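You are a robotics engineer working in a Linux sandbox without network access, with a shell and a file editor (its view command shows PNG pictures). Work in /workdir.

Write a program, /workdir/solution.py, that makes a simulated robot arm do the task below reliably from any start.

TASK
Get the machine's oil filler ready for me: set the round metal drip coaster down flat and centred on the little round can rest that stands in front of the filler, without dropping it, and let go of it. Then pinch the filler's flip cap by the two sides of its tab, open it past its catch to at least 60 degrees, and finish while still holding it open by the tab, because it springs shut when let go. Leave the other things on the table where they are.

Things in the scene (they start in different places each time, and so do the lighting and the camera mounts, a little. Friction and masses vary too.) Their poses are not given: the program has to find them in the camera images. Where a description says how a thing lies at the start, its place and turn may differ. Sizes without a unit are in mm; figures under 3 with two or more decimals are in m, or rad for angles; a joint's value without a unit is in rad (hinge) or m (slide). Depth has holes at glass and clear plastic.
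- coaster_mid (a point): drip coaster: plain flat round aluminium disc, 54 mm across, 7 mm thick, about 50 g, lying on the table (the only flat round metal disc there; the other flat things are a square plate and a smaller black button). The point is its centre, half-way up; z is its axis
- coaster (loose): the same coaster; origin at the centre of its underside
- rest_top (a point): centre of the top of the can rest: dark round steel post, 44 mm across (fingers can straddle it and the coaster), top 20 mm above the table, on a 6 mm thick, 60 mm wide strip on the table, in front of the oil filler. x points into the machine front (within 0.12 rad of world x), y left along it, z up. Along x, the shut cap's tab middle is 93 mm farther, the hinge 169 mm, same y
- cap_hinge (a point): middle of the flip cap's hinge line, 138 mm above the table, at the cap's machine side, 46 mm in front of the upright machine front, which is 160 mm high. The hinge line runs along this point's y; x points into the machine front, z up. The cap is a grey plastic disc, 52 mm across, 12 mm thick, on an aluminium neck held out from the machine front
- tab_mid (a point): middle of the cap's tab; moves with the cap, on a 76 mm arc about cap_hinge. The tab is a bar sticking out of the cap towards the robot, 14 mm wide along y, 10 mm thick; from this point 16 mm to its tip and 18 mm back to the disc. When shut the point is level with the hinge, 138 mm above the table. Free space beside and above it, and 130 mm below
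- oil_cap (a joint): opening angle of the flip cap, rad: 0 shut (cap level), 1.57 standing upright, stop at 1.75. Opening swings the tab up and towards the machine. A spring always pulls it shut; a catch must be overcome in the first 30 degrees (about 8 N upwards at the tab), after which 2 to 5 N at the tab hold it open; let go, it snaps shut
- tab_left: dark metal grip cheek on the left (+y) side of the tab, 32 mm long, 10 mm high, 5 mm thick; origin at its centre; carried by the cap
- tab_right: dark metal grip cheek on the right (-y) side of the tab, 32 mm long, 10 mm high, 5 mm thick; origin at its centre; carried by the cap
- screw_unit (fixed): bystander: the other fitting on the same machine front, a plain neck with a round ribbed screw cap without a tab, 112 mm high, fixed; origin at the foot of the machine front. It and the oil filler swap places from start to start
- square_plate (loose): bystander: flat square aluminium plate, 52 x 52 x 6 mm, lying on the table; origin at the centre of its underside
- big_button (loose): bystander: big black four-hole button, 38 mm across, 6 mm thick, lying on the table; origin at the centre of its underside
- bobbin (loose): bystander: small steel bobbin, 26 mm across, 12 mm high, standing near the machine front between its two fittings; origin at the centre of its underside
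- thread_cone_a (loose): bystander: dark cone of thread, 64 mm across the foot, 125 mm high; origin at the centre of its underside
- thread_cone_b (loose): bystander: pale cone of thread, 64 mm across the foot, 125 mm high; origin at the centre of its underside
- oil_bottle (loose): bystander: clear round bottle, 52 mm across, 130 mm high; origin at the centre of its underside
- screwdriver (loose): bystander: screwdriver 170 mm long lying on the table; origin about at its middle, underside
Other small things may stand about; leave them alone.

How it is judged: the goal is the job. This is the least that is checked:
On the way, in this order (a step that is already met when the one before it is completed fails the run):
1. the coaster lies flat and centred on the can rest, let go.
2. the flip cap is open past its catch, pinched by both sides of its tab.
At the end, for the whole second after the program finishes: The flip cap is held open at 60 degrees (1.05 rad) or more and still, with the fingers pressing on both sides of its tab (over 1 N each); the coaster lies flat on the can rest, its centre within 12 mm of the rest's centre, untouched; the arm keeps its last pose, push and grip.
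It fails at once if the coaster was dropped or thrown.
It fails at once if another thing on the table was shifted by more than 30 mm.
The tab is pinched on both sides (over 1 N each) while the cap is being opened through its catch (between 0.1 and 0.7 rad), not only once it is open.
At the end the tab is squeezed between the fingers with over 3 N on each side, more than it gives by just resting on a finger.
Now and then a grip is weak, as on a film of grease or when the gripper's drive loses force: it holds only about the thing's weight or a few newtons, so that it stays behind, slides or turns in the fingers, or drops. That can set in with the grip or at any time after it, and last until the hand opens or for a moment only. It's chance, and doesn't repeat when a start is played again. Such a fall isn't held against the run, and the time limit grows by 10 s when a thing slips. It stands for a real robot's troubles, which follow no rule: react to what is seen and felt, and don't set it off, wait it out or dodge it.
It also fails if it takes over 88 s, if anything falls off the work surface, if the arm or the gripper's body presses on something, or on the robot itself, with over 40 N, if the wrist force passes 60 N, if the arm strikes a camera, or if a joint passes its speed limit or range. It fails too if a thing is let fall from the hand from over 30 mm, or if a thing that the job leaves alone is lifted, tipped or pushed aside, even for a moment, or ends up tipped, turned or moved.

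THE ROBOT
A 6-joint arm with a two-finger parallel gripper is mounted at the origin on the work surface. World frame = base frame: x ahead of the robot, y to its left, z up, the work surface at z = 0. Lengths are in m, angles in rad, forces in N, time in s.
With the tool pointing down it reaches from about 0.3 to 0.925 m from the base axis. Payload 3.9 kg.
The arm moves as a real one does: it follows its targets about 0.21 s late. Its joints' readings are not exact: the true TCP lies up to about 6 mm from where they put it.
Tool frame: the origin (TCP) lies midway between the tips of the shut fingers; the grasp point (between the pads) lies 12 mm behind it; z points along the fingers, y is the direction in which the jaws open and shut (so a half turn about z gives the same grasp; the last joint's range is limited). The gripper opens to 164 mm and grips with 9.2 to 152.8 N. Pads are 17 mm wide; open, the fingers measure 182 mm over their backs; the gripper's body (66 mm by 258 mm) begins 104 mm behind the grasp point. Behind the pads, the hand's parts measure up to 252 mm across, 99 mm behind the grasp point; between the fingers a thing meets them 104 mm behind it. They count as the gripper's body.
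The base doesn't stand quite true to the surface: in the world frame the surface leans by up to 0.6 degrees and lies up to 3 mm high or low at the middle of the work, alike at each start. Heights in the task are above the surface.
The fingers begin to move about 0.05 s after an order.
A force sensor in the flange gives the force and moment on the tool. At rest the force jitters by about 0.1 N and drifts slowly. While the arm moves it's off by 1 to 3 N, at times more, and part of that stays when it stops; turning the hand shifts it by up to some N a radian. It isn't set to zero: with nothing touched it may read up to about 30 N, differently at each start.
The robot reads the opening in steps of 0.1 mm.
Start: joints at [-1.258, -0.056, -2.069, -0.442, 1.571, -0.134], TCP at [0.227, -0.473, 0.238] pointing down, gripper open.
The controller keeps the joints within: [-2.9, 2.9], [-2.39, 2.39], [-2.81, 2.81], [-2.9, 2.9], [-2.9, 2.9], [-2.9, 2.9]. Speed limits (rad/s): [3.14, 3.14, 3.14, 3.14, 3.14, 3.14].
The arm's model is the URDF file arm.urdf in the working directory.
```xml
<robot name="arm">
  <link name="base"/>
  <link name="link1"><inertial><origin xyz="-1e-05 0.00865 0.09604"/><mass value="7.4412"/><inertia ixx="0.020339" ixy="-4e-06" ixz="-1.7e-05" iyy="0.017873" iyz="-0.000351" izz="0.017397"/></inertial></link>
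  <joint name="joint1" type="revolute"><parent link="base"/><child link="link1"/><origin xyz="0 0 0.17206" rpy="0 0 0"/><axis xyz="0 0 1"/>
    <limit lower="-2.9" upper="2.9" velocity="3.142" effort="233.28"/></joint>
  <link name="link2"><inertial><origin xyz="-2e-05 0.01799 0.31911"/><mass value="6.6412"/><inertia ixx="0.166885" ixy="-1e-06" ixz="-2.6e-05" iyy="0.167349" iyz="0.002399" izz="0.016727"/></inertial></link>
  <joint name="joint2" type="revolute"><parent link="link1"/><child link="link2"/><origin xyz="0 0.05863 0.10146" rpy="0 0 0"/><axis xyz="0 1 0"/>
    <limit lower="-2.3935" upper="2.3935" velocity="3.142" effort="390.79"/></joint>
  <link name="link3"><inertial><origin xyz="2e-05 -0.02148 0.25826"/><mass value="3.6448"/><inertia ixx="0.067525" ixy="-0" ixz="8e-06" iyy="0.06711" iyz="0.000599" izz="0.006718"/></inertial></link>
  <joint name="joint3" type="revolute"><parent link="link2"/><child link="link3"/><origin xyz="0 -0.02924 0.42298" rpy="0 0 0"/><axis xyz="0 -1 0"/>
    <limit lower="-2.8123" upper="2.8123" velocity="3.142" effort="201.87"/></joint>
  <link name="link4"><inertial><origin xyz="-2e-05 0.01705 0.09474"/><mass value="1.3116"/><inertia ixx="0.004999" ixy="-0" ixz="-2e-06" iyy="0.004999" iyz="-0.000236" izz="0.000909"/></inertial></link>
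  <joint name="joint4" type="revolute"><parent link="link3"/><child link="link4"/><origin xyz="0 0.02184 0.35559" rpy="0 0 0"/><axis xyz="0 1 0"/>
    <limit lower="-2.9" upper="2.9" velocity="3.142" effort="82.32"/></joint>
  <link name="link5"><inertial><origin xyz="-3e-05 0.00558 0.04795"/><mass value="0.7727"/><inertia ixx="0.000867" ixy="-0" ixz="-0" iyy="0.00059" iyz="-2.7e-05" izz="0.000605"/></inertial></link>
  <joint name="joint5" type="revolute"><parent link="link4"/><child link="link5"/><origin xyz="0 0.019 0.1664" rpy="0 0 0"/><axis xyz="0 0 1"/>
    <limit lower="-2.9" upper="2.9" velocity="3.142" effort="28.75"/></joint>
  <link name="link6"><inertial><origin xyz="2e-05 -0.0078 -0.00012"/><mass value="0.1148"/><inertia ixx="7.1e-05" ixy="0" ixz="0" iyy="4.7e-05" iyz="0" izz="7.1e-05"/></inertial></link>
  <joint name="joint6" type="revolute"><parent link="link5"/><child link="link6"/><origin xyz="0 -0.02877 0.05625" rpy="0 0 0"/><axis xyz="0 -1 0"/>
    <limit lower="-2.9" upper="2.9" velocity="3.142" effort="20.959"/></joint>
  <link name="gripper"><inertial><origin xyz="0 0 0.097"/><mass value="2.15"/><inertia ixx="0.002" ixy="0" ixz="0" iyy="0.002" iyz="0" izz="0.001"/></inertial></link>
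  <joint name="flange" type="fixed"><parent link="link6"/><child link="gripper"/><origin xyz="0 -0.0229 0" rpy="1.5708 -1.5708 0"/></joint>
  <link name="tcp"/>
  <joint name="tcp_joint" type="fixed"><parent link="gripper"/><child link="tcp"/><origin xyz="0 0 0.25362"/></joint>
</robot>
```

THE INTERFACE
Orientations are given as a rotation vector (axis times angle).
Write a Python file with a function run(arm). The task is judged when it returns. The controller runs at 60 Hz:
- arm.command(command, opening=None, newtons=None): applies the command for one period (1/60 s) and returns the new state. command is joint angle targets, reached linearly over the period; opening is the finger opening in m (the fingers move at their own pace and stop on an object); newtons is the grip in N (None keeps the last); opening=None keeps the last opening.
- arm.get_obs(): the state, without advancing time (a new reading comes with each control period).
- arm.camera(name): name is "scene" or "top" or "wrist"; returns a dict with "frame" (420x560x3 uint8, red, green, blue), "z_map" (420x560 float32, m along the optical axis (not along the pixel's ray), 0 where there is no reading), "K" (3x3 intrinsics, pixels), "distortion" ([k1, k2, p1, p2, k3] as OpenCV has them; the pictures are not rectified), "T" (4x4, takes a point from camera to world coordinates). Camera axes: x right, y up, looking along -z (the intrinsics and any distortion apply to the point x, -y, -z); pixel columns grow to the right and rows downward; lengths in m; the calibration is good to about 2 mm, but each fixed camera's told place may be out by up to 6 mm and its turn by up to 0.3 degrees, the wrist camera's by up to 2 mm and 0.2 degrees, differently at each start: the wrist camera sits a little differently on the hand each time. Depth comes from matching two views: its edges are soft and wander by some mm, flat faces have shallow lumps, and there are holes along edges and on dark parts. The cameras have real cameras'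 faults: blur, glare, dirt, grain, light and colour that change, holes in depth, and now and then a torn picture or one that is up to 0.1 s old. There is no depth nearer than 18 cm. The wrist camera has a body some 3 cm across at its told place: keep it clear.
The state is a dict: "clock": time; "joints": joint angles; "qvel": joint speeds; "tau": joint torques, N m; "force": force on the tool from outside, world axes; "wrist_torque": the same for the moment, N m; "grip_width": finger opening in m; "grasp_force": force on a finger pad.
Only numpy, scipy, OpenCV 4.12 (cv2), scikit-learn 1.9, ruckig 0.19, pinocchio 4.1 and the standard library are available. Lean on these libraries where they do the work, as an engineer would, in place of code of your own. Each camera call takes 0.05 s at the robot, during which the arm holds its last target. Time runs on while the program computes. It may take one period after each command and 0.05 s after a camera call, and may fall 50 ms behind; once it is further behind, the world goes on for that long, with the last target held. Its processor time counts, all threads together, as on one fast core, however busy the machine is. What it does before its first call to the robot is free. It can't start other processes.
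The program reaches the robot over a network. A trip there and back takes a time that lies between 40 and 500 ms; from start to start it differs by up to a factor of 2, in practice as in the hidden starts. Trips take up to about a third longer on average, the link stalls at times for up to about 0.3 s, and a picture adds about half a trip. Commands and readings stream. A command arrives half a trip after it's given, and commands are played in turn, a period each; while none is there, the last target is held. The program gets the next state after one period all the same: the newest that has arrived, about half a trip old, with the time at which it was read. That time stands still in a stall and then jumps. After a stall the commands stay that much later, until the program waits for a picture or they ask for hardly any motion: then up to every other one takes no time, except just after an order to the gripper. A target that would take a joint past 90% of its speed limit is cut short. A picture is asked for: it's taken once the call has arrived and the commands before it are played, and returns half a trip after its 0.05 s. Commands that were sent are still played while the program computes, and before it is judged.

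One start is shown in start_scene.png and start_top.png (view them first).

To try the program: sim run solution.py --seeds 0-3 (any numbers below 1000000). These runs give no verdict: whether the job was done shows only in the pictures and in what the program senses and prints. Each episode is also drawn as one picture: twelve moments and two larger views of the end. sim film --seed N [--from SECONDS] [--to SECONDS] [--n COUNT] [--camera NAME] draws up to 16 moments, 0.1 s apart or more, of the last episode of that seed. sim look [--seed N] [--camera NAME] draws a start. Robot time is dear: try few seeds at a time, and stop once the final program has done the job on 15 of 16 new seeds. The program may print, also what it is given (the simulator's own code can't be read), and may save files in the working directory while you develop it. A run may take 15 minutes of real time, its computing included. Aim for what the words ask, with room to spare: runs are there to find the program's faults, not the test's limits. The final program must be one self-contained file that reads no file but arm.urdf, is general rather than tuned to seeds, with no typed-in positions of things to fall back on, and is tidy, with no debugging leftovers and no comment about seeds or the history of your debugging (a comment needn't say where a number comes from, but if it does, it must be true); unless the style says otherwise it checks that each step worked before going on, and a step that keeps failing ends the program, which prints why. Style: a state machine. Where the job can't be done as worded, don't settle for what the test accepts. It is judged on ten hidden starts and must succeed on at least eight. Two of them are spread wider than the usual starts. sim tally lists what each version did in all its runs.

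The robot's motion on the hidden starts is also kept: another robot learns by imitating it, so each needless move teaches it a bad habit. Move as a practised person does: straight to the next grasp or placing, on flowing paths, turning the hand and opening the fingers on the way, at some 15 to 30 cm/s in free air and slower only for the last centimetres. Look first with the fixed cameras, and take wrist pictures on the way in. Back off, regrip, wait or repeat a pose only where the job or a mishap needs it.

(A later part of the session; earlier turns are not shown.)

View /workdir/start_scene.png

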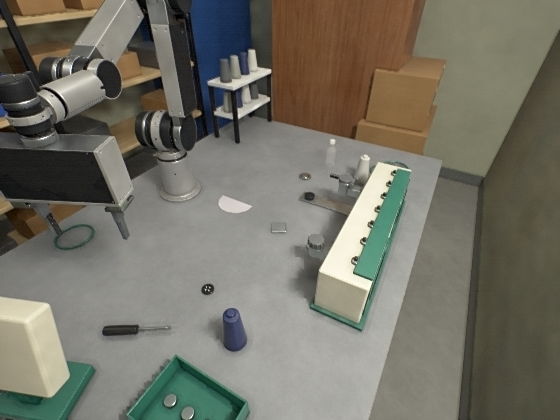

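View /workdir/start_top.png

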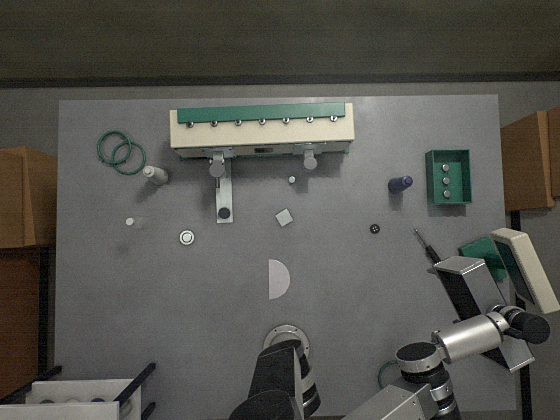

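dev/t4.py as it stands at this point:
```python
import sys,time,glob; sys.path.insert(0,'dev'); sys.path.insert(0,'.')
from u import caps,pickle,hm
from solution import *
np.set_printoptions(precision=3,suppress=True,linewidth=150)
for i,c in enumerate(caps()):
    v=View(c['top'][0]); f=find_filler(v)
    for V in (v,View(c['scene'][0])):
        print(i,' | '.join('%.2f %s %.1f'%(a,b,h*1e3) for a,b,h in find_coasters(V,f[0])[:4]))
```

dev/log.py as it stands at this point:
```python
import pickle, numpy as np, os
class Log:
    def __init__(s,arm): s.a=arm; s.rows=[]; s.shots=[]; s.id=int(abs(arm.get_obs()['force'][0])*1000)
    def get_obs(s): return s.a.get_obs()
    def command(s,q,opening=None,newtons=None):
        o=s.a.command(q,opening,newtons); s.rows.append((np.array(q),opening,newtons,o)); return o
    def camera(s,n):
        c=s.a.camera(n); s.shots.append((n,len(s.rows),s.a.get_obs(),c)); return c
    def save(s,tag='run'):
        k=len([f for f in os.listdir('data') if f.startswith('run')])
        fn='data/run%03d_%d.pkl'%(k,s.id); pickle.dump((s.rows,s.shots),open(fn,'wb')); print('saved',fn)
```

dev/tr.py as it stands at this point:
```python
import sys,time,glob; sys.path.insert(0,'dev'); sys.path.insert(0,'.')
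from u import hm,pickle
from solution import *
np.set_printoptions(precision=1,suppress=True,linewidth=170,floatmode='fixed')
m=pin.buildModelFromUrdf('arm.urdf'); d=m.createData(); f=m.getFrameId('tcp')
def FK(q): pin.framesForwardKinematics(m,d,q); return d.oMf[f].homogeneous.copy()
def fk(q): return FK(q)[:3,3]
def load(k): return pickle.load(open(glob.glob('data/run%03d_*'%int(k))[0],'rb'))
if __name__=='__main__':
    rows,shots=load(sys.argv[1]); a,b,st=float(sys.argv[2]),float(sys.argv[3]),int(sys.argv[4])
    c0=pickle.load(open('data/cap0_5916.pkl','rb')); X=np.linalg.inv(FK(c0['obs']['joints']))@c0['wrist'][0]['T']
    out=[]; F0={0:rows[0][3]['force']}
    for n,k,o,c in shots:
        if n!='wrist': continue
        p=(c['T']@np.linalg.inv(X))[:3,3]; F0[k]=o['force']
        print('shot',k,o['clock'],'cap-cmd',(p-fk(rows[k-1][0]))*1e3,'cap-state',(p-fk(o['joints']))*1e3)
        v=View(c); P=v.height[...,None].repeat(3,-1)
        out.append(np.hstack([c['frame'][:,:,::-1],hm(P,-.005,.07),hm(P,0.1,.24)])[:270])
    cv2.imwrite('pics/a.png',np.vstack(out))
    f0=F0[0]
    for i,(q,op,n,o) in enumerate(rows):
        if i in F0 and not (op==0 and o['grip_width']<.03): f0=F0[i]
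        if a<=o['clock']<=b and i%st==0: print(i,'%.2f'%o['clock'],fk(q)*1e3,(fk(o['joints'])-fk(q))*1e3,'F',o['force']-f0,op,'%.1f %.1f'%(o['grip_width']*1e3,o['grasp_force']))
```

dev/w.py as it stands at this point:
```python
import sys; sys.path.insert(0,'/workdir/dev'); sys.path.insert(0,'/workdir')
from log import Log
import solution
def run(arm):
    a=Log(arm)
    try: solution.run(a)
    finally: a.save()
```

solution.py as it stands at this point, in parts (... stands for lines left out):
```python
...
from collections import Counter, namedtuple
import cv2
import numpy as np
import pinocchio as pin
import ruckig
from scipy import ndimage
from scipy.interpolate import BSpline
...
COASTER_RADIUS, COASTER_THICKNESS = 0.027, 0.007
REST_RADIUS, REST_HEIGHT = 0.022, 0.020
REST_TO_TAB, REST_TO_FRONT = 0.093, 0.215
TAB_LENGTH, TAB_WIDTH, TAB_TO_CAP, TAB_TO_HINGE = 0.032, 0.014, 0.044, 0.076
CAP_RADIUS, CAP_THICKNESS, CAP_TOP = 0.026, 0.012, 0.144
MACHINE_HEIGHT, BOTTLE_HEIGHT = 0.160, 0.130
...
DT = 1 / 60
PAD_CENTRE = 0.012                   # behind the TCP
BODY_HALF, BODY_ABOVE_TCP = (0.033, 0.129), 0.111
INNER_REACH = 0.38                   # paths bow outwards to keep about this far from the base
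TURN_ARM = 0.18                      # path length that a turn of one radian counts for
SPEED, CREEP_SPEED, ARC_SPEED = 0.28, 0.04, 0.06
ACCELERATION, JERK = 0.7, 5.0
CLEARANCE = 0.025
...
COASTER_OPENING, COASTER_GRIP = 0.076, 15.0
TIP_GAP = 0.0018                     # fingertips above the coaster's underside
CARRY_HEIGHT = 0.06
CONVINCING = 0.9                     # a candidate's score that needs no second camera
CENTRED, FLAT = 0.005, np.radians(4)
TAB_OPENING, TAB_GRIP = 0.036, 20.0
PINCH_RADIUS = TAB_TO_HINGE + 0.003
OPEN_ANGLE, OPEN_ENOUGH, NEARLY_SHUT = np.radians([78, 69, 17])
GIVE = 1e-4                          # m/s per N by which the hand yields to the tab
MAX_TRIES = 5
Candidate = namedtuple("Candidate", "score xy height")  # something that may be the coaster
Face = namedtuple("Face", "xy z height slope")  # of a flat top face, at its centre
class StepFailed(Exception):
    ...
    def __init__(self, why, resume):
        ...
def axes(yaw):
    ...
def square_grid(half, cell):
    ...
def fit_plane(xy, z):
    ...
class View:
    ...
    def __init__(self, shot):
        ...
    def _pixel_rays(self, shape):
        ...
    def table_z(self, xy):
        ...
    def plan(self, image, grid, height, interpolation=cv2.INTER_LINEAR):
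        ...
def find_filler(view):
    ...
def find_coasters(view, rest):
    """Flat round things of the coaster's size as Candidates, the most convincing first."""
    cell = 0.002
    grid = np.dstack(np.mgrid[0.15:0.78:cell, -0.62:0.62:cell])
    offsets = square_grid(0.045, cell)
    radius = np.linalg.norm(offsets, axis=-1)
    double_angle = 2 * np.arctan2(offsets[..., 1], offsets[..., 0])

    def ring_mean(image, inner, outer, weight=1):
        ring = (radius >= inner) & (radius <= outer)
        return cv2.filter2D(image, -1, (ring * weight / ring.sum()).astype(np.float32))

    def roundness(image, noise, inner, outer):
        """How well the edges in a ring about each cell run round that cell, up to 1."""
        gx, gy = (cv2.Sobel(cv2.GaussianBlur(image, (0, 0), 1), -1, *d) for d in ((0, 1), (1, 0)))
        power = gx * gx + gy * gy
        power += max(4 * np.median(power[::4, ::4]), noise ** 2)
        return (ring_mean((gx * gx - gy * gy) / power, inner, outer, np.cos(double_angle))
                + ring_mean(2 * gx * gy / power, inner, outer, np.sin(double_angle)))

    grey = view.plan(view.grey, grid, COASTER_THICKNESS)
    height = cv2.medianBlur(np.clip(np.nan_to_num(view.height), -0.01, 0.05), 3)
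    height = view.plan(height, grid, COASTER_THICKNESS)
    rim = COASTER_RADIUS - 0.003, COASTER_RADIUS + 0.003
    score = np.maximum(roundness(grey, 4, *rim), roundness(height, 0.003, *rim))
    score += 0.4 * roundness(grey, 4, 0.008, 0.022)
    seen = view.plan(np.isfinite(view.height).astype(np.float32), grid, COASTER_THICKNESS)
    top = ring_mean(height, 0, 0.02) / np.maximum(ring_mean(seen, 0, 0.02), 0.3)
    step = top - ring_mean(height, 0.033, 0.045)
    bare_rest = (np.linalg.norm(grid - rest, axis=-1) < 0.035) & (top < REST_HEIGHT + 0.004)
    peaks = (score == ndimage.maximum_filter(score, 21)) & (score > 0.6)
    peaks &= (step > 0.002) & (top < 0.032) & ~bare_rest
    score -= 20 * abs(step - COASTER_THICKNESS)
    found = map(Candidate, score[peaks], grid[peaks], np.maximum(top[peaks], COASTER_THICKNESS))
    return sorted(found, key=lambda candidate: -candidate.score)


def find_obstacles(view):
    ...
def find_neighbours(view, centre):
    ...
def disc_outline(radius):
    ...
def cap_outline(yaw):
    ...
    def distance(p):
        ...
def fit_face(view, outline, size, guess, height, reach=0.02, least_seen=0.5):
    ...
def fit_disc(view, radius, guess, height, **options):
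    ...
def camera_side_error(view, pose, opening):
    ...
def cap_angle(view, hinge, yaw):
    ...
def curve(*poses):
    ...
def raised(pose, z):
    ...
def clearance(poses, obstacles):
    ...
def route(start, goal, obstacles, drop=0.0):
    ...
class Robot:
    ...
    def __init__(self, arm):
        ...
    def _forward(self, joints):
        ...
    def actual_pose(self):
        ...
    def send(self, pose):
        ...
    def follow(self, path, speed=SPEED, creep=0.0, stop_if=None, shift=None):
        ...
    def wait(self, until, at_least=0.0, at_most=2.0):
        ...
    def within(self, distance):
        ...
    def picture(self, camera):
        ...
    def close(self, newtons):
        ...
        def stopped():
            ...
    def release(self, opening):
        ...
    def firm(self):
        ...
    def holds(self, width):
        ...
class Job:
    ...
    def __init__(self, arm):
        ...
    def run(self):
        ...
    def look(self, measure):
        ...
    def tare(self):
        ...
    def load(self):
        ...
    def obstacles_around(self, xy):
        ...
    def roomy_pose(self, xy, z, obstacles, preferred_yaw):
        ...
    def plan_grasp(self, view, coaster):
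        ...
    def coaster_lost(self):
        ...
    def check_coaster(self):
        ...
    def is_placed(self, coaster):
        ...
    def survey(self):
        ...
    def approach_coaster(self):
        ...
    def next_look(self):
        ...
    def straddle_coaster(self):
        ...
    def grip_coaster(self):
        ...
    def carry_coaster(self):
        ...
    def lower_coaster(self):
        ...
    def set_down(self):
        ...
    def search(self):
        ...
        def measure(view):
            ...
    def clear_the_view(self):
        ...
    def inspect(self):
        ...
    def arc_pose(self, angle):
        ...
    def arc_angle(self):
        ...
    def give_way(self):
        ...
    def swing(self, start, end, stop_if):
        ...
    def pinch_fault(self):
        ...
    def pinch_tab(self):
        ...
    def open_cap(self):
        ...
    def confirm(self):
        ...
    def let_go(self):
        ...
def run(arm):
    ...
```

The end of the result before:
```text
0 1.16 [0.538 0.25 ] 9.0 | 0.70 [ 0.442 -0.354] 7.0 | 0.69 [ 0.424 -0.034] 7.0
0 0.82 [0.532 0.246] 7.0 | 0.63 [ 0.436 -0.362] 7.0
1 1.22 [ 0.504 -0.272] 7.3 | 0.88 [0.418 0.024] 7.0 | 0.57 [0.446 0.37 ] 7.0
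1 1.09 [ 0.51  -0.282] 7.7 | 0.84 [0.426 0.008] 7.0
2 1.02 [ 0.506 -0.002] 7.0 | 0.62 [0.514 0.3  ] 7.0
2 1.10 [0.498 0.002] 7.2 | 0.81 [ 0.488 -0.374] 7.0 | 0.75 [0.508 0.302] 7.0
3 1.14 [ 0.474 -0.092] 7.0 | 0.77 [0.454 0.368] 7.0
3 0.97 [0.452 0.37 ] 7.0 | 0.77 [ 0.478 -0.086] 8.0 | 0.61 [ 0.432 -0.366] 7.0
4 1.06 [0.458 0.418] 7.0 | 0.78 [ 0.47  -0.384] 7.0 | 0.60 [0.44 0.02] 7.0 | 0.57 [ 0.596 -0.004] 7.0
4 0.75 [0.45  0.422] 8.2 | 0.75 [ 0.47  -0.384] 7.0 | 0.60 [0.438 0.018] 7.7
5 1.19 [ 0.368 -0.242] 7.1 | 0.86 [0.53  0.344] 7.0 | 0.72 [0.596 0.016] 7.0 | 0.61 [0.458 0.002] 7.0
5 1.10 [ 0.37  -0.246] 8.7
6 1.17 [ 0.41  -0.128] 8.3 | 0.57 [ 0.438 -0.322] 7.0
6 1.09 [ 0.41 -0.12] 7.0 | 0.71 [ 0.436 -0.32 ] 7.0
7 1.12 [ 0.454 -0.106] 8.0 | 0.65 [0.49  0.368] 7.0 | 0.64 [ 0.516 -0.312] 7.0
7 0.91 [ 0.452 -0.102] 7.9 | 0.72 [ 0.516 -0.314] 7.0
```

```bash
cd /workdir; python - <<'E'
s=open('solution.py').read()
a='''    score -= 20 * abs(step - COASTER_THICKNESS)
'''
assert a in s
s=s.replace(a,'''    brightness = ring_mean(grey, 0, 0.016) / (ring_mean(grey, 0.033, 0.045) + 1)
    score -= 20 * abs(step - COASTER_THICKNESS) + np.clip(0.85 - brightness, 0, 0.25)
''')
open('solution.py','w').write(s)
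E
python dev/t4.py
cat > dev/f.py <<'E'
# development only: makes the fingers lose hold once on the coaster and once on the tab
import sys,json; sys.path.insert(0,'/workdir/dev'); sys.path.insert(0,'/workdir')
from log import Log
import solution
CFG=json.load(open('/workdir/dev/f.json'))
class Faulty(Log):
    n={'c':0,'t':0}
    def command(s,q,opening=None,newtons=None):
        o=s.a.get_obs()
        for key,w in (('c',.0535),('t',.014)):
            k=s.n[key]
            if k or (abs(o['grip_width']-w)<.002 and o['grasp_force']>5): s.n[key]+=1
            if key in CFG and CFG[key][0]<=k<CFG[key][0]+CFG[key][1]: opening=w+CFG[key][2]
        return super().command(q,opening,newtons)
def run(arm):
    a=Faulty(arm)
    try: solution.run(a)
    finally: a.save()
E
echo '{"c":[3,30,0.004],"t":[15,35,0.003]}' > dev/f.json; sim run dev/f.py --seeds 5-5
echo '{"c":[50,15,0.004],"t":[85,15,0.003]}' > dev/f.json; sim run dev/f.py --seeds 6-6
```

```text
0 1.16 [0.538 0.25 ] 9.0 | 0.69 [ 0.424 -0.034] 7.0 | 0.48 [ 0.442 -0.354] 7.0
0 0.82 [0.532 0.246] 7.0 | 0.40 [ 0.436 -0.362] 7.0
1 1.22 [ 0.504 -0.272] 7.3 | 0.63 [0.418 0.024] 7.0 | 0.57 [0.446 0.37 ] 7.0
1 1.09 [ 0.51  -0.282] 7.7 | 0.72 [0.426 0.008] 7.0
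2 1.02 [ 0.506 -0.002] 7.0 | 0.62 [0.514 0.3  ] 7.0
2 1.10 [0.498 0.002] 7.2 | 0.75 [0.508 0.302] 7.0 | 0.56 [ 0.488 -0.374] 7.0
3 1.14 [ 0.474 -0.092] 7.0 | 0.52 [0.454 0.368] 7.0
3 0.77 [ 0.478 -0.086] 8.0 | 0.72 [0.452 0.37 ] 7.0 | 0.61 [ 0.432 -0.366] 7.0
4 1.06 [0.458 0.418] 7.0 | 0.60 [0.44 0.02] 7.0 | 0.57 [ 0.596 -0.004] 7.0 | 0.53 [ 0.47  -0.384] 7.0
4 0.67 [0.45  0.422] 8.2 | 0.60 [0.438 0.018] 7.7 | 0.53 [ 0.47  -0.384] 7.0
5 1.19 [ 0.368 -0.242] 7.1 | 0.72 [0.53  0.344] 7.0 | 0.72 [0.596 0.016] 7.0 | 0.61 [0.458 0.002] 7.0
5 1.10 [ 0.37  -0.246] 8.7
6 1.17 [ 0.41  -0.128] 8.3 | 0.32 [ 0.438 -0.322] 7.0
6 1.09 [ 0.41 -0.12] 7.0 | 0.57 [ 0.436 -0.32 ] 7.0
7 1.12 [ 0.454 -0.106] 8.0 | 0.65 [0.49  0.368] 7.0 | 0.39 [ 0.516 -0.312] 7.0
7 0.91 [ 0.452 -0.102] 7.9 | 0.52 [ 0.516 -0.314] 7.0
seed 5: ran (25.72 s, 0.35 s of it while the program computed)
  peaks (forces smoothed over 0.04 s; joint_speed as a share of its limit): {'wrist_N': 21.67, 'joint_speed': 0.37}
  printed:
    In carry_coaster: the coaster has slipped out of the fingers; going on with search.
    The coaster lies on the rest, 2.5 mm off centre.
    In open_cap: the grip is weak; going on with let_go.
    Done: holding the cap open at 78 degrees.
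    saved data/run006_2501.pkl
seed 5 drawn, picture: /workdir/pics/film_15_5.png
1 run
seed 6: ran (27.33 s, 0.41 s of it while the program computed)
  peaks (forces smoothed over 0.04 s; joint_speed as a share of its limit): {'wrist_N': 23.33, 'joint_speed': 0.39}
  printed:
    In carry_coaster: the coaster has slipped out of the fingers; going on with search.
    The coaster lies on the rest, 1.8 mm off centre.
    In open_cap: the grip is weak; going on with let_go.
    Done: holding the cap open at 76 degrees.
    saved data/run007_5790.pkl
seed 6 drawn, picture: /workdir/pics/film_16_6.png
1 run
```

View /workdir/pics/film_16_6.png

```bash
cd /workdir; python dev/tr.py 7 4.5 26 12 | cut -c1-130; python dev/tr.py 6 12 16 6 | cut -c1-130
```

View /workdir/pics/a.png

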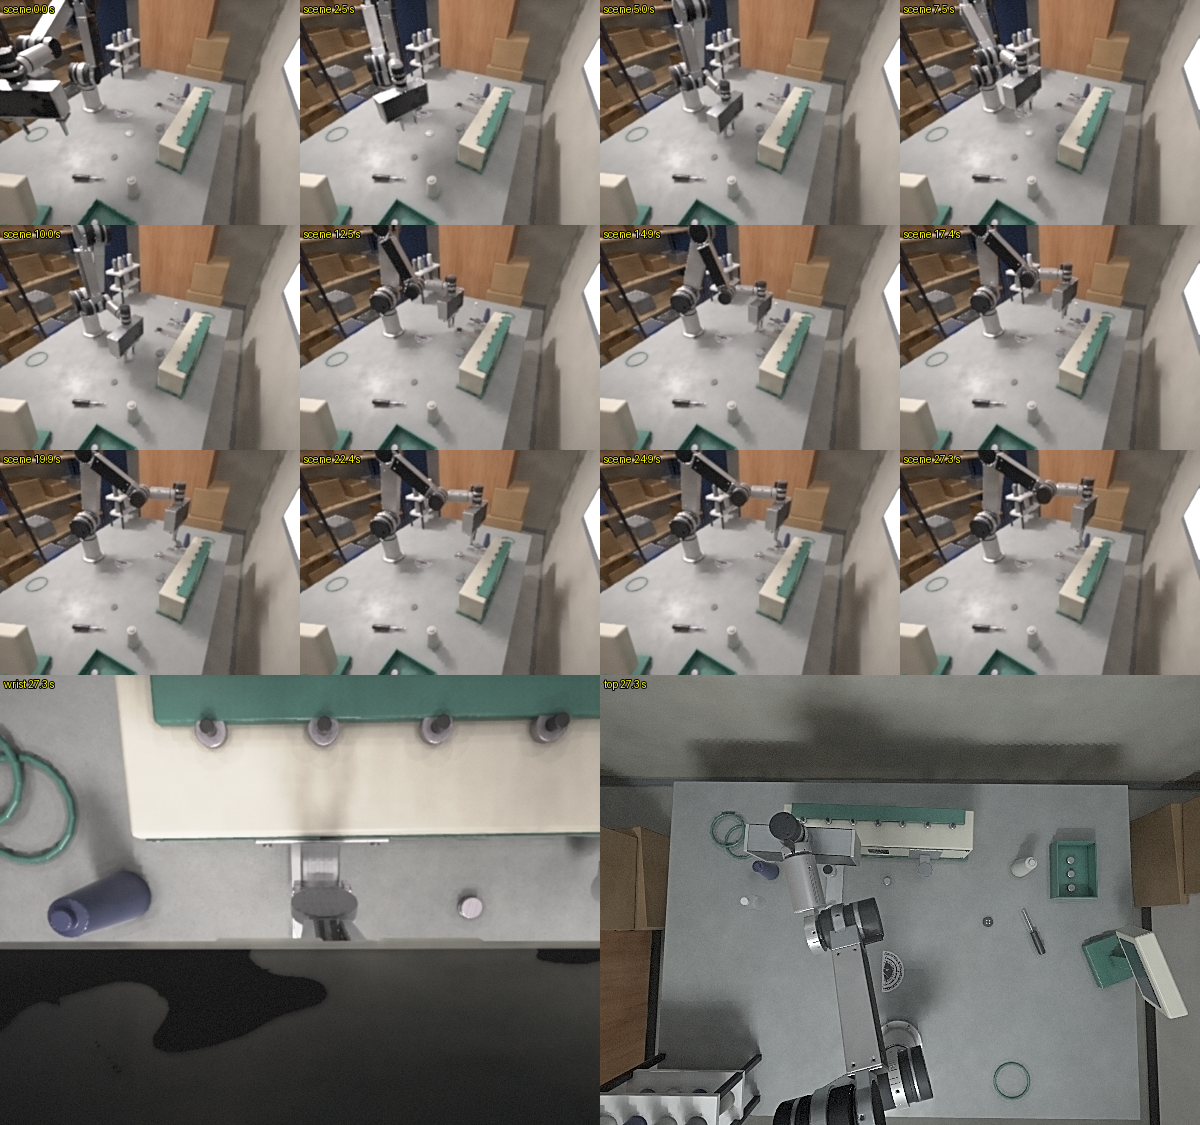

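```text
shot 157 3.375 cap-cmd [-0.7 -1.9  1.0] cap-state [-0.5 -1.2  0.6]
shot 419 8.15 cap-cmd [ 0.1  1.2 -1.3] cap-state [ 0.2  0.7 -0.8]
shot 673 12.9083 cap-cmd [-0.1 -1.4 -0.1] cap-state [-0.1 -1.0 -0.1]
shot 872 16.5917 cap-cmd [-0.7  0.2 -1.6] cap-state [-0.4  0.2 -1.0]
shot 1408 25.9333 cap-cmd [-1.6  1.0 -0.1] cap-state [-0.4  0.0 -0.1]
228 4.63 [ 414.5 -122.5    3.0] [ 0.7 -0.4 10.1] F [-0.4  0.7  0.2] 0.076 76.0 0.0
240 4.83 [ 414.5 -122.5    3.0] [ 0.3 -0.1  2.8] F [-0.0  1.1 -0.2] 0.0 76.0 0.0
252 5.02 [ 414.5 -122.5    3.0] [ 0.2 -0.1  0.7] F [-0.5  0.8  0.5] 0.0 73.6 0.0
264 5.22 [ 414.5 -122.5    3.0] [ 0.2 -0.1  0.3] F [-0.6  0.9  1.7] 0.0 52.9 15.0
276 5.43 [ 414.5 -122.1   11.1] [ 0.1 -0.5 -8.0] F [-0.2  0.6  0.7] 0.0 53.5 4.2
288 5.62 [ 414.3 -107.3   41.5] [  0.1 -15.1 -38.3] F [ 0.5  0.8 -0.1] 0.0 53.5 3.9
300 5.83 [413.7 -57.3  59.3] [ -0.3 -63.3 -46.7] F [-0.3 -0.4 -1.7] 0.0 20.0 0.0
312 6.03 [413.2 -16.5  60.0] [  1.0 -88.8 -24.0] F [ 0.0 -1.9 -0.0] 0.057499999999999996 0.4 0.0
324 6.23 [413.1  -3.1  60.0] [  2.6 -60.1  -5.2] F [-0.4  1.1  1.7] 0.057499999999999996 0.4 0.0
336 6.43 [413.0  -3.0  60.2] [  1.5 -22.3  -1.0] F [-0.2  2.1  0.3] 0.076 15.5 0.0
348 6.62 [409.7 -12.9  69.4] [ 3.8  4.4 -9.5] F [-0.1  0.4 -0.4] 0.076 36.0 0.0
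360 6.83 [399.8 -42.2  96.7] [ 12.8  37.4 -36.0] F [ 0.7  1.5 -0.9] 0.076 64.9 0.0
372 7.03 [386.6 -81.4 133.4] [ 21.8  68.3 -64.4] F [-0.2  2.1 -1.0] 0.076 75.8 0.0
384 7.23 [ 376.8 -110.6  160.7] [ 23.6  70.2 -66.4] F [ 0.1  1.7 -1.3] 0.076 76.0 0.0
396 7.43 [ 373.5 -120.4  169.8] [ 16.1  44.4 -42.6] F [0.3 1.2 0.7] 0.076 76.0 0.0
408 7.62 [ 373.5 -120.6  170.0] [  6.9  18.3 -17.8] F [-0.2 -0.4 -0.0] 0.076 76.0 0.0
420 8.33 [ 373.5 -120.6  170.0] [-0.1  0.1 -0.2] F [ 0.0  0.1 -0.3] 0.076 76.0 0.0
432 8.54 [ 376.8 -120.3  160.7] [-3.4 -0.3  9.2] F [ 0.5  0.1 -0.3] 0.076 76.0 0.0
444 8.72 [ 389.4 -119.1  126.1] [-15.6  -1.6  43.8] F [-0.1  0.3  0.0] 0.076 76.0 0.0
456 8.94 [ 407.8 -117.5   74.4] [-29.0  -3.6  84.3] F [-0.3 -0.1  1.1] 0.076 76.0 0.0
468 9.14 [ 413.5 -117.0   31.4] [-21.8  -3.8  95.1] F [-0.4  0.3  2.0] 0.076 76.0 0.0
480 9.34 [ 413.5 -117.0   14.1] [-6.0 -2.8 66.8] F [ 1.8 -0.2 -0.6] 0.076 76.0 0.0
492 9.53 [ 413.5 -117.0    6.1] [-0.1 -1.8 35.5] F [ 0.5 -0.2  0.2] 0.076 76.0 0.0
504 9.74 [ 413.5 -117.0    2.9] [ 0.6 -1.1 16.1] F [ 0.3 -0.4  0.2] 0.076 76.0 0.0
516 9.94 [ 413.5 -117.0    2.9] [ 0.5 -0.8  5.5] F [ 0.1  0.2 -0.3] 0.0 76.0 0.0
528 10.14 [ 413.5 -117.0    2.9] [ 0.2 -0.3  1.3] F [0.4 0.1 0.6] 0.0 76.0 0.0
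540 10.34 [ 413.5 -117.0    2.9] [ 0.1 -0.1  0.3] F [ 0.2 -0.2  0.8] 0.0 58.6 0.0
552 10.54 [ 413.5 -117.0    4.2] [ 0.2 -0.1 -1.1] F [-0.5  0.1  3.9] 0.0 52.9 15.0
564 10.74 [ 413.5 -113.4   24.4] [  0.2  -3.7 -21.2] F [-1.0  0.3  5.6] 0.0 52.9 15.0
576 10.94 [413.2 -79.2  54.3] [ -0.9 -37.2 -49.3] F [-0.6 -0.5 -1.5] 0.0 52.9 15.0
588 11.14 [412.6 -23.7  60.0] [ -0.1 -86.6 -36.6] F [ 1.3 -1.9 -1.3] 0.0 52.9 15.0
600 11.32 [412.1  32.3  60.0] [   1.4 -115.4  -14.0] F [ 0.0 -1.5  0.4] 0.0 52.9 15.0
612 11.53 [411.6  88.3  60.0] [   2.9 -120.5   -2.5] F [ 0.7 -0.7  0.9] 0.0 52.9 15.0
624 11.72 [411.1 144.2  60.0] [   2.1 -123.9   -1.0] F [ 1.1 -0.1 -0.6] 0.0 52.9 15.0
636 11.93 [410.7 188.2  60.0] [   1.8 -110.3   -0.3] F [ 0.9 -1.2  0.1] 0.0 52.9 15.0
648 12.14 [410.5 205.0  60.0] [  1.4 -70.1  -0.2] F [ 0.4 -0.1 -0.4] 0.0 52.9 15.0
660 12.22 [410.5 205.6  60.0] [  1.0 -50.4  -0.1] F [ 0.6  0.7 -0.1] 0.0 52.9 15.0
672 12.54 [410.5 205.6  60.0] [-0.2 -7.0 -0.1] F [ 0.6 -0.3 -0.2] 0.0 52.9 15.0
684 13.11 [415.7 209.4  59.0] [-5.2 -3.9  0.9] F [ 0.1 -0.2  0.3] 0.0 52.9 15.0
696 13.31 [439.9 227.3  53.7] [-29.1 -21.4   6.3] F [-0.2 -0.8  0.2] 0.0 52.9 15.0
708 13.51 [461.9 243.6  39.7] [-44.5 -32.8  19.0] F [-1.2 -0.2  0.3] 0.0 52.9 15.0
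720 13.71 [461.9 243.6  27.6] [-23.4 -17.6  26.3] F [-0.5 -0.1  0.5] 0.0 52.9 15.0
732 13.91 [461.9 243.6  21.0] [-5.9 -4.5 20.3] F [0.5 0.4 0.4] 0.0 52.9 15.0
744 14.11 [461.9 243.6  20.8] [-1.3 -0.9  8.8] F [-0.4  0.5  0.8] 0.0 52.9 15.0
756 14.31 [461.9 243.6  20.8] [ 0.1 -0.0  2.4] F [-0.2  0.8  0.8] 0.0 52.9 15.0
768 14.49 [461.9 243.6  20.8] [0.6 0.2 0.9] F [0.1 0.3 1.2] 0.0 52.9 15.0
780 14.71 [461.9 243.6  20.8] [0.6 0.2 0.5] F [-0.5 -0.0  4.1] 0.076 52.9 15.0
792 14.90 [461.9 243.6  20.8] [0.6 0.2 0.5] F [-0.1  0.9  5.2] 0.076 53.4 2.8
804 15.10 [461.9 243.6  23.6] [ 0.0  0.0 -2.8] F [0.1 0.4 1.6] 0.076 74.3 0.0
816 15.31 [462.3 243.5  48.8] [ -0.4   0.0 -28.1] F [ 0.3 -0.1  1.9] 0.076 76.0 0.0
828 15.51 [465.4 243.1  94.3] [ -5.0  -0.2 -69.6] F [-0.1 -0.0 -0.5] 0.076 76.0 0.0
840 15.70 [471.2 242.4 127.6] [ -9.6   1.0 -79.7] F [-0.2  1.3 -0.4] 0.076 76.0 0.0
852 15.91 [473.4 242.2 135.0] [ -7.8   1.8 -46.3] F [0.2 0.4 0.6] 0.076 76.0 0.0
864 16.11 [473.4 242.2 135.0] [ -3.2   1.3 -15.2] F [0.1 0.4 2.8] 0.076 76.0 0.0
876 16.71 [473.9 242.2 135.0] [-0.7 -0.0 -0.3] F [ 0.3 -0.5  0.3] 0.036 76.0 0.0
888 16.92 [489.9 242.0 134.9] [-16.5   0.1   0.0] F [ 0.1 -0.5  0.2] 0.036 75.5 0.0
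900 17.05 [523.4 241.7 133.6] [-49.5   0.5   1.7] F [-0.7 -0.6  0.4] 0.036 59.9 0.0
912 17.32 [542.2 241.6 131.3] [-54.1   0.5   4.1] F [-0.3  0.2  0.2] 0.036 36.3 0.0
924 17.52 [549.6 241.5 128.4] [-46.5   0.5   6.3] F [-0.8 -0.5  0.4] 0.036 36.0 0.0
936 17.73 [550.4 241.5 126.8] [-23.0   0.3   6.3] F [ 0.5 -0.1  0.8] 0.036 36.0 0.0
948 17.93 [550.4 241.5 126.8] [-8.4  0.0  3.9] F [-0.0 -0.9  1.3] 0.036 36.0 0.0
960 18.12 [550.4 241.5 126.8] [-2.3 -0.1  0.9] F [-0.0 -0.2  0.7] 0.0 36.0 0.0
972 18.32 [550.4 241.5 126.8] [-0.5 -0.0  0.2] F [-0.7 -0.2  1.2] 0.0 25.7 0.0
984 18.52 [550.3 241.5 127.3] [-0.2 -0.3 -0.5] F [-8.0 -2.3  5.6] 0.0 13.9 20.0
996 18.71 [550.8 241.4 137.2] [ -0.7  -0.2 -10.5] F [-8.1 -2.5  6.5] 0.0 13.9 20.0
1008 18.93 [553.2 241.3 149.0] [ -3.2  -0.2 -21.5] F [ 2.6 -0.1 -5.9] 0.0 13.9 20.0
1020 19.12 [557.5 241.2 160.2] [ -7.2  -0.1 -25.1] F [ 1.6 -0.3 -8.6] 0.0 13.9 20.0
1032 19.32 [563.5 241.0 170.7] [-11.1   0.2 -23.9] F [-4.6 -1.1 -9.1] 0.0 13.9 20.0
1044 19.52 [570.8 240.7 180.2] [-14.8   0.5 -22.4] F [-9.9 -1.7 -6.7] 0.0 13.9 20.0
1056 19.73 [579.5 240.4 188.5] [-18.3   0.8 -20.6] F [-13.4  -2.3  -3.4] 0.0 13.9 20.0
1068 19.93 [589.4 240.0 195.4] [-20.7   1.0 -17.4] F [-10.5  -2.1  -4.6] 0.017 13.9 20.0
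1080 20.12 [600.2 239.7 200.6] [-21.9   1.1 -12.6] F [-1.0 -0.3 -1.0] 0.0 14.8 0.0
1092 20.15 [606.5 239.5 202.8] [-26.2   1.5 -13.0] F [-0.1  0.6  1.6] 0.0 15.8 0.0
1104 20.52 [603.1 239.6 201.7] [-7.9  0.4 -3.1] F [-1.0 -0.6  0.7] 0.0 16.4 0.0
1116 20.73 [593.3 239.9 197.6] [ 8.3 -0.2  3.5] F [-0.4 -0.2  0.8] 0.0 0.6 0.0
1128 20.93 [592.5 239.9 197.2] [12.6 -0.4  5.2] F [-0.4 -0.3  0.5] 0.036 0.4 0.0
1140 21.12 [592.5 239.9 197.2] [ 8.6 -0.9  3.2] F [ 0.9 -0.6  0.9] 0.036 0.4 0.0
1152 21.32 [592.5 239.9 197.2] [ 2.3 -0.4  0.8] F [ 0.2 -0.2  0.8] 0.036 5.5 0.0
1164 21.52 [586.1 240.1 196.7] [ 7.0 -0.3  0.6] F [ 0.0 -0.0  1.5] 0.036 32.4 0.0
1176 21.72 [561.3 241.1 180.2] [31.3 -1.2 17.0] F [ 0.5 -0.3  1.1] 0.036 35.9 0.0
1188 21.93 [551.4 241.5 147.3] [40.0 -1.5 49.8] F [0.7 0.3 0.9] 0.036 36.0 0.0
1200 22.12 [550.5 241.5 134.2] [29.4 -1.0 59.6] F [ 0.3 -0.8  1.9] 0.036 36.0 0.0
1212 22.32 [550.4 241.5 127.1] [11.7 -0.1 46.0] F [-1.5 -0.2  1.3] 0.036 36.0 0.0
1224 22.51 [550.4 241.5 126.8] [ 3.1  0.1 22.7] F [-0.6 -0.2  0.2] 0.036 36.0 0.0
1236 22.73 [550.4 241.5 126.8] [0.7 0.0 8.0] F [-0.3  0.3  0.4] 0.036 36.0 0.0
1248 22.92 [550.4 241.5 126.8] [ 0.2 -0.0  2.0] F [-0.1  0.1  1.2] 0.0 36.0 0.0
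1260 23.12 [550.4 241.5 126.8] [ 0.1 -0.0  0.5] F [-0.0 -0.3  0.8] 0.0 26.8 0.0
1272 23.32 [550.4 241.5 127.0] [ 0.1 -0.3 -0.1] F [-3.6 -2.4  4.8] 0.0 13.9 20.0
1284 23.52 [550.8 241.4 136.2] [-0.4 -0.2 -9.3] F [-4.8 -3.2  6.3] 0.0 13.9 20.0
1296 23.73 [553.1 241.3 148.0] [ -2.7  -0.2 -20.7] F [10.0 -2.0 -5.7] 0.0 13.9 20.0
1308 23.93 [557.4 241.1 159.2] [ -7.0  -0.0 -25.0] F [10.9 -1.3 -9.7] 0.0 13.9 20.0
1320 24.12 [563.4 240.9 169.6] [-11.7   0.2 -25.5] F [  6.3  -0.8 -10.8] 0.0 13.9 20.0
1332 24.32 [570.7 240.7 178.9] [-16.1   0.5 -24.4] F [-7.3 -2.5 -7.8] 0.0 13.9 20.0
1344 24.51 [579.2 240.3 187.3] [-20.2   0.9 -23.2] F [-17.9  -4.1  -2.5] 0.0 13.9 20.0
1356 24.72 [588.8 239.9 194.4] [-22.5   1.3 -20.0] F [-22.2  -6.0   3.5] 0.0 13.9 20.0
1368 24.93 [599.4 239.5 199.9] [-22.9   1.5 -14.7] F [-11.8  -4.7   0.5] 0.0 13.9 20.0
1380 25.12 [610.5 239.0 203.6] [-24.0   1.6 -10.7] F [-8.8 -3.1  0.3] 0.0 13.9 20.0
1392 25.32 [612.9 238.9 204.2] [-15.8   1.4  -5.3] F [-7.6 -3.0  1.1] 0.0 13.9 20.0
1404 25.52 [612.9 238.9 204.2] [-6.0  1.1 -1.4] F [-5.4 -1.8 -0.1] 0.0 13.9 20.0
shot 129 2.8667 cap-cmd [-0.6 -1.5  1.1] cap-state [-0.5 -1.1  0.8]
shot 441 8.4667 cap-cmd [ 0.2  1.2 -1.0] cap-state [ 0.2  0.7 -0.6]
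shot 720 13.6 cap-cmd [-0.3 -1.9 -0.1] cap-state [-0.2 -1.4 -0.0]
shot 909 17.1 cap-cmd [-0.9  0.4 -2.7] cap-state [-0.4  0.3 -1.6]
shot 1323 24.3167 cap-cmd [-1.4  0.9 -0.4] cap-state [-0.6  0.1 -0.2]
648 12.07 [405.4  28.6  60.0] [ -11.0 -114.1   -0.3] F [-0.6 -0.9 -0.4] 0.0 53.2 15.0
654 12.16 [408.6  56.2  60.0] [ -11.3 -116.6   -0.1] F [-0.5 -1.4  0.6] 0.0 53.2 15.0
660 12.27 [411.7  83.9  60.0] [ -11.3 -114.4   -0.1] F [ 0.7 -0.7  0.6] 0.0 53.2 15.0
666 12.37 [414.8 111.6  60.0] [ -12.0 -114.4   -0.2] F [ 0.2 -1.9 -0.1] 0.0 53.2 15.0
672 12.45 [417.9 139.0  60.0] [ -12.5 -119.0   -0.1] F [-0.6 -1.8 -0.7] 0.0 53.2 15.0
678 12.57 [420.7 163.3  60.0] [ -11.5 -111.2   -0.1] F [-0.4 -1.7 -0.6] 0.0 53.2 15.0
684 12.67 [422.7 181.0  60.0] [ -10.4 -101.4   -0.1] F [-0.5 -2.9 -0.6] 0.0 53.2 15.0
690 12.77 [423.9 191.7  60.0] [ -8.4 -84.8  -0.0] F [-0.2 -1.2  0.4] 0.0 53.2 15.0
696 12.86 [424.3 195.8  60.0] [ -6.3 -64.9  -0.0] F [-0.1 -0.7 -0.7] 0.0 53.2 15.0
702 12.97 [424.4 196.2  60.0] [ -3.8 -40.7  -0.0] F [-1.0 -1.1 -0.6] 0.0 53.2 15.0
708 13.07 [424.4 196.2  60.0] [ -2.3 -23.4  -0.0] F [-0.4 -0.7 -0.1] 0.0 53.2 15.0
714 13.17 [424.4 196.2  60.0] [ -1.2 -12.0  -0.0] F [-0.8 -0.2 -0.7] 0.0 53.2 15.0
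720 13.62 [424.4 196.2  60.0] [-0.1 -0.5 -0.0] F [ 0.1 -0.1 -0.2] 0.0 53.2 15.0
726 13.70 [425.5 196.8  59.7] [-1.2 -0.9  0.2] F [ 0.3 -0.1 -0.4] 0.0 53.2 15.0
732 13.81 [431.2 200.2  58.4] [-6.8 -4.2  1.6] F [ 0.5 -0.4 -0.2] 0.0 53.2 15.0
738 13.92 [442.7 207.1  55.5] [-18.3 -11.0   4.5] F [ 0.1 -0.2 -0.0] 0.0 53.2 15.0
744 14.02 [457.8 216.1  51.0] [-32.7 -19.5   8.8] F [-0.0 -0.5  0.4] 0.0 53.2 15.0
750 14.12 [472.2 224.7  44.7] [-43.9 -26.2  14.4] F [-1.4 -0.1  0.8] 0.0 53.2 15.0
756 14.21 [476.9 227.5  34.5] [-42.3 -25.3  23.1] F [-0.8 -0.2  0.9] 0.0 53.2 15.0
762 14.32 [476.9 227.5  28.0] [-30.6 -18.4  26.6] F [-0.4 -0.5  0.9] 0.0 53.2 15.0
768 14.41 [476.9 227.5  23.9] [-19.1 -11.7  26.4] F [1.1 0.3 1.3] 0.0 53.2 15.0
774 14.52 [476.9 227.5  20.0] [-8.9 -5.5 22.8] F [0.7 1.3 1.0] 0.0 53.2 15.0
780 14.62 [476.9 227.5  18.1] [-4.2 -2.6 17.2] F [1.0 0.6 0.4] 0.0 53.2 15.0
786 14.72 [476.9 227.5  18.1] [-2.0 -1.2 11.3] F [0.5 0.2 0.5] 0.0 53.2 15.0
792 14.81 [476.9 227.5  18.1] [-1.0 -0.6  6.9] F [-0.3 -0.2  0.4] 0.0 53.2 15.0
798 14.92 [476.9 227.5  18.1] [-0.2 -0.2  3.4] F [0.4 0.2 0.5] 0.0 53.2 15.0
804 15.02 [476.9 227.5  18.1] [0.3 0.0 1.8] F [-0.1  0.4  0.9] 0.0 53.2 15.0
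810 15.12 [476.9 227.5  18.1] [0.5 0.1 1.0] F [-0.4  0.3  0.4] 0.0 53.2 15.0
816 15.22 [476.9 227.5  18.1] [0.8 0.2 0.9] F [-1.3 -0.1  4.5] 0.076 53.2 15.0
822 15.26 [476.9 227.5  18.1] [0.9 0.3 0.9] F [-1.5 -0.1  5.4] 0.076 53.2 15.0
828 15.40 [476.9 227.5  18.1] [1.0 0.3 0.9] F [-1.5 -0.3  7.3] 0.076 53.2 15.0
834 15.50 [476.9 227.5  18.2] [0.6 0.2 0.3] F [-0.4 -0.0  1.0] 0.076 62.4 0.0
840 15.62 [476.9 227.5  20.9] [ 0.3  0.1 -2.6] F [-0.1  0.7  0.6] 0.076 74.4 0.0
846 15.72 [476.9 227.5  30.0] [  0.1   0.1 -11.8] F [-0.0  0.3  1.1] 0.076 75.8 0.0
852 15.82 [477.2 227.5  46.1] [ -0.2   0.1 -27.9] F [0.2 0.1 1.1] 0.076 76.0 0.0
858 15.92 [478.1 227.3  68.3] [ -1.3   0.2 -50.2] F [-0.1  0.2  1.0] 0.076 76.0 0.0
```

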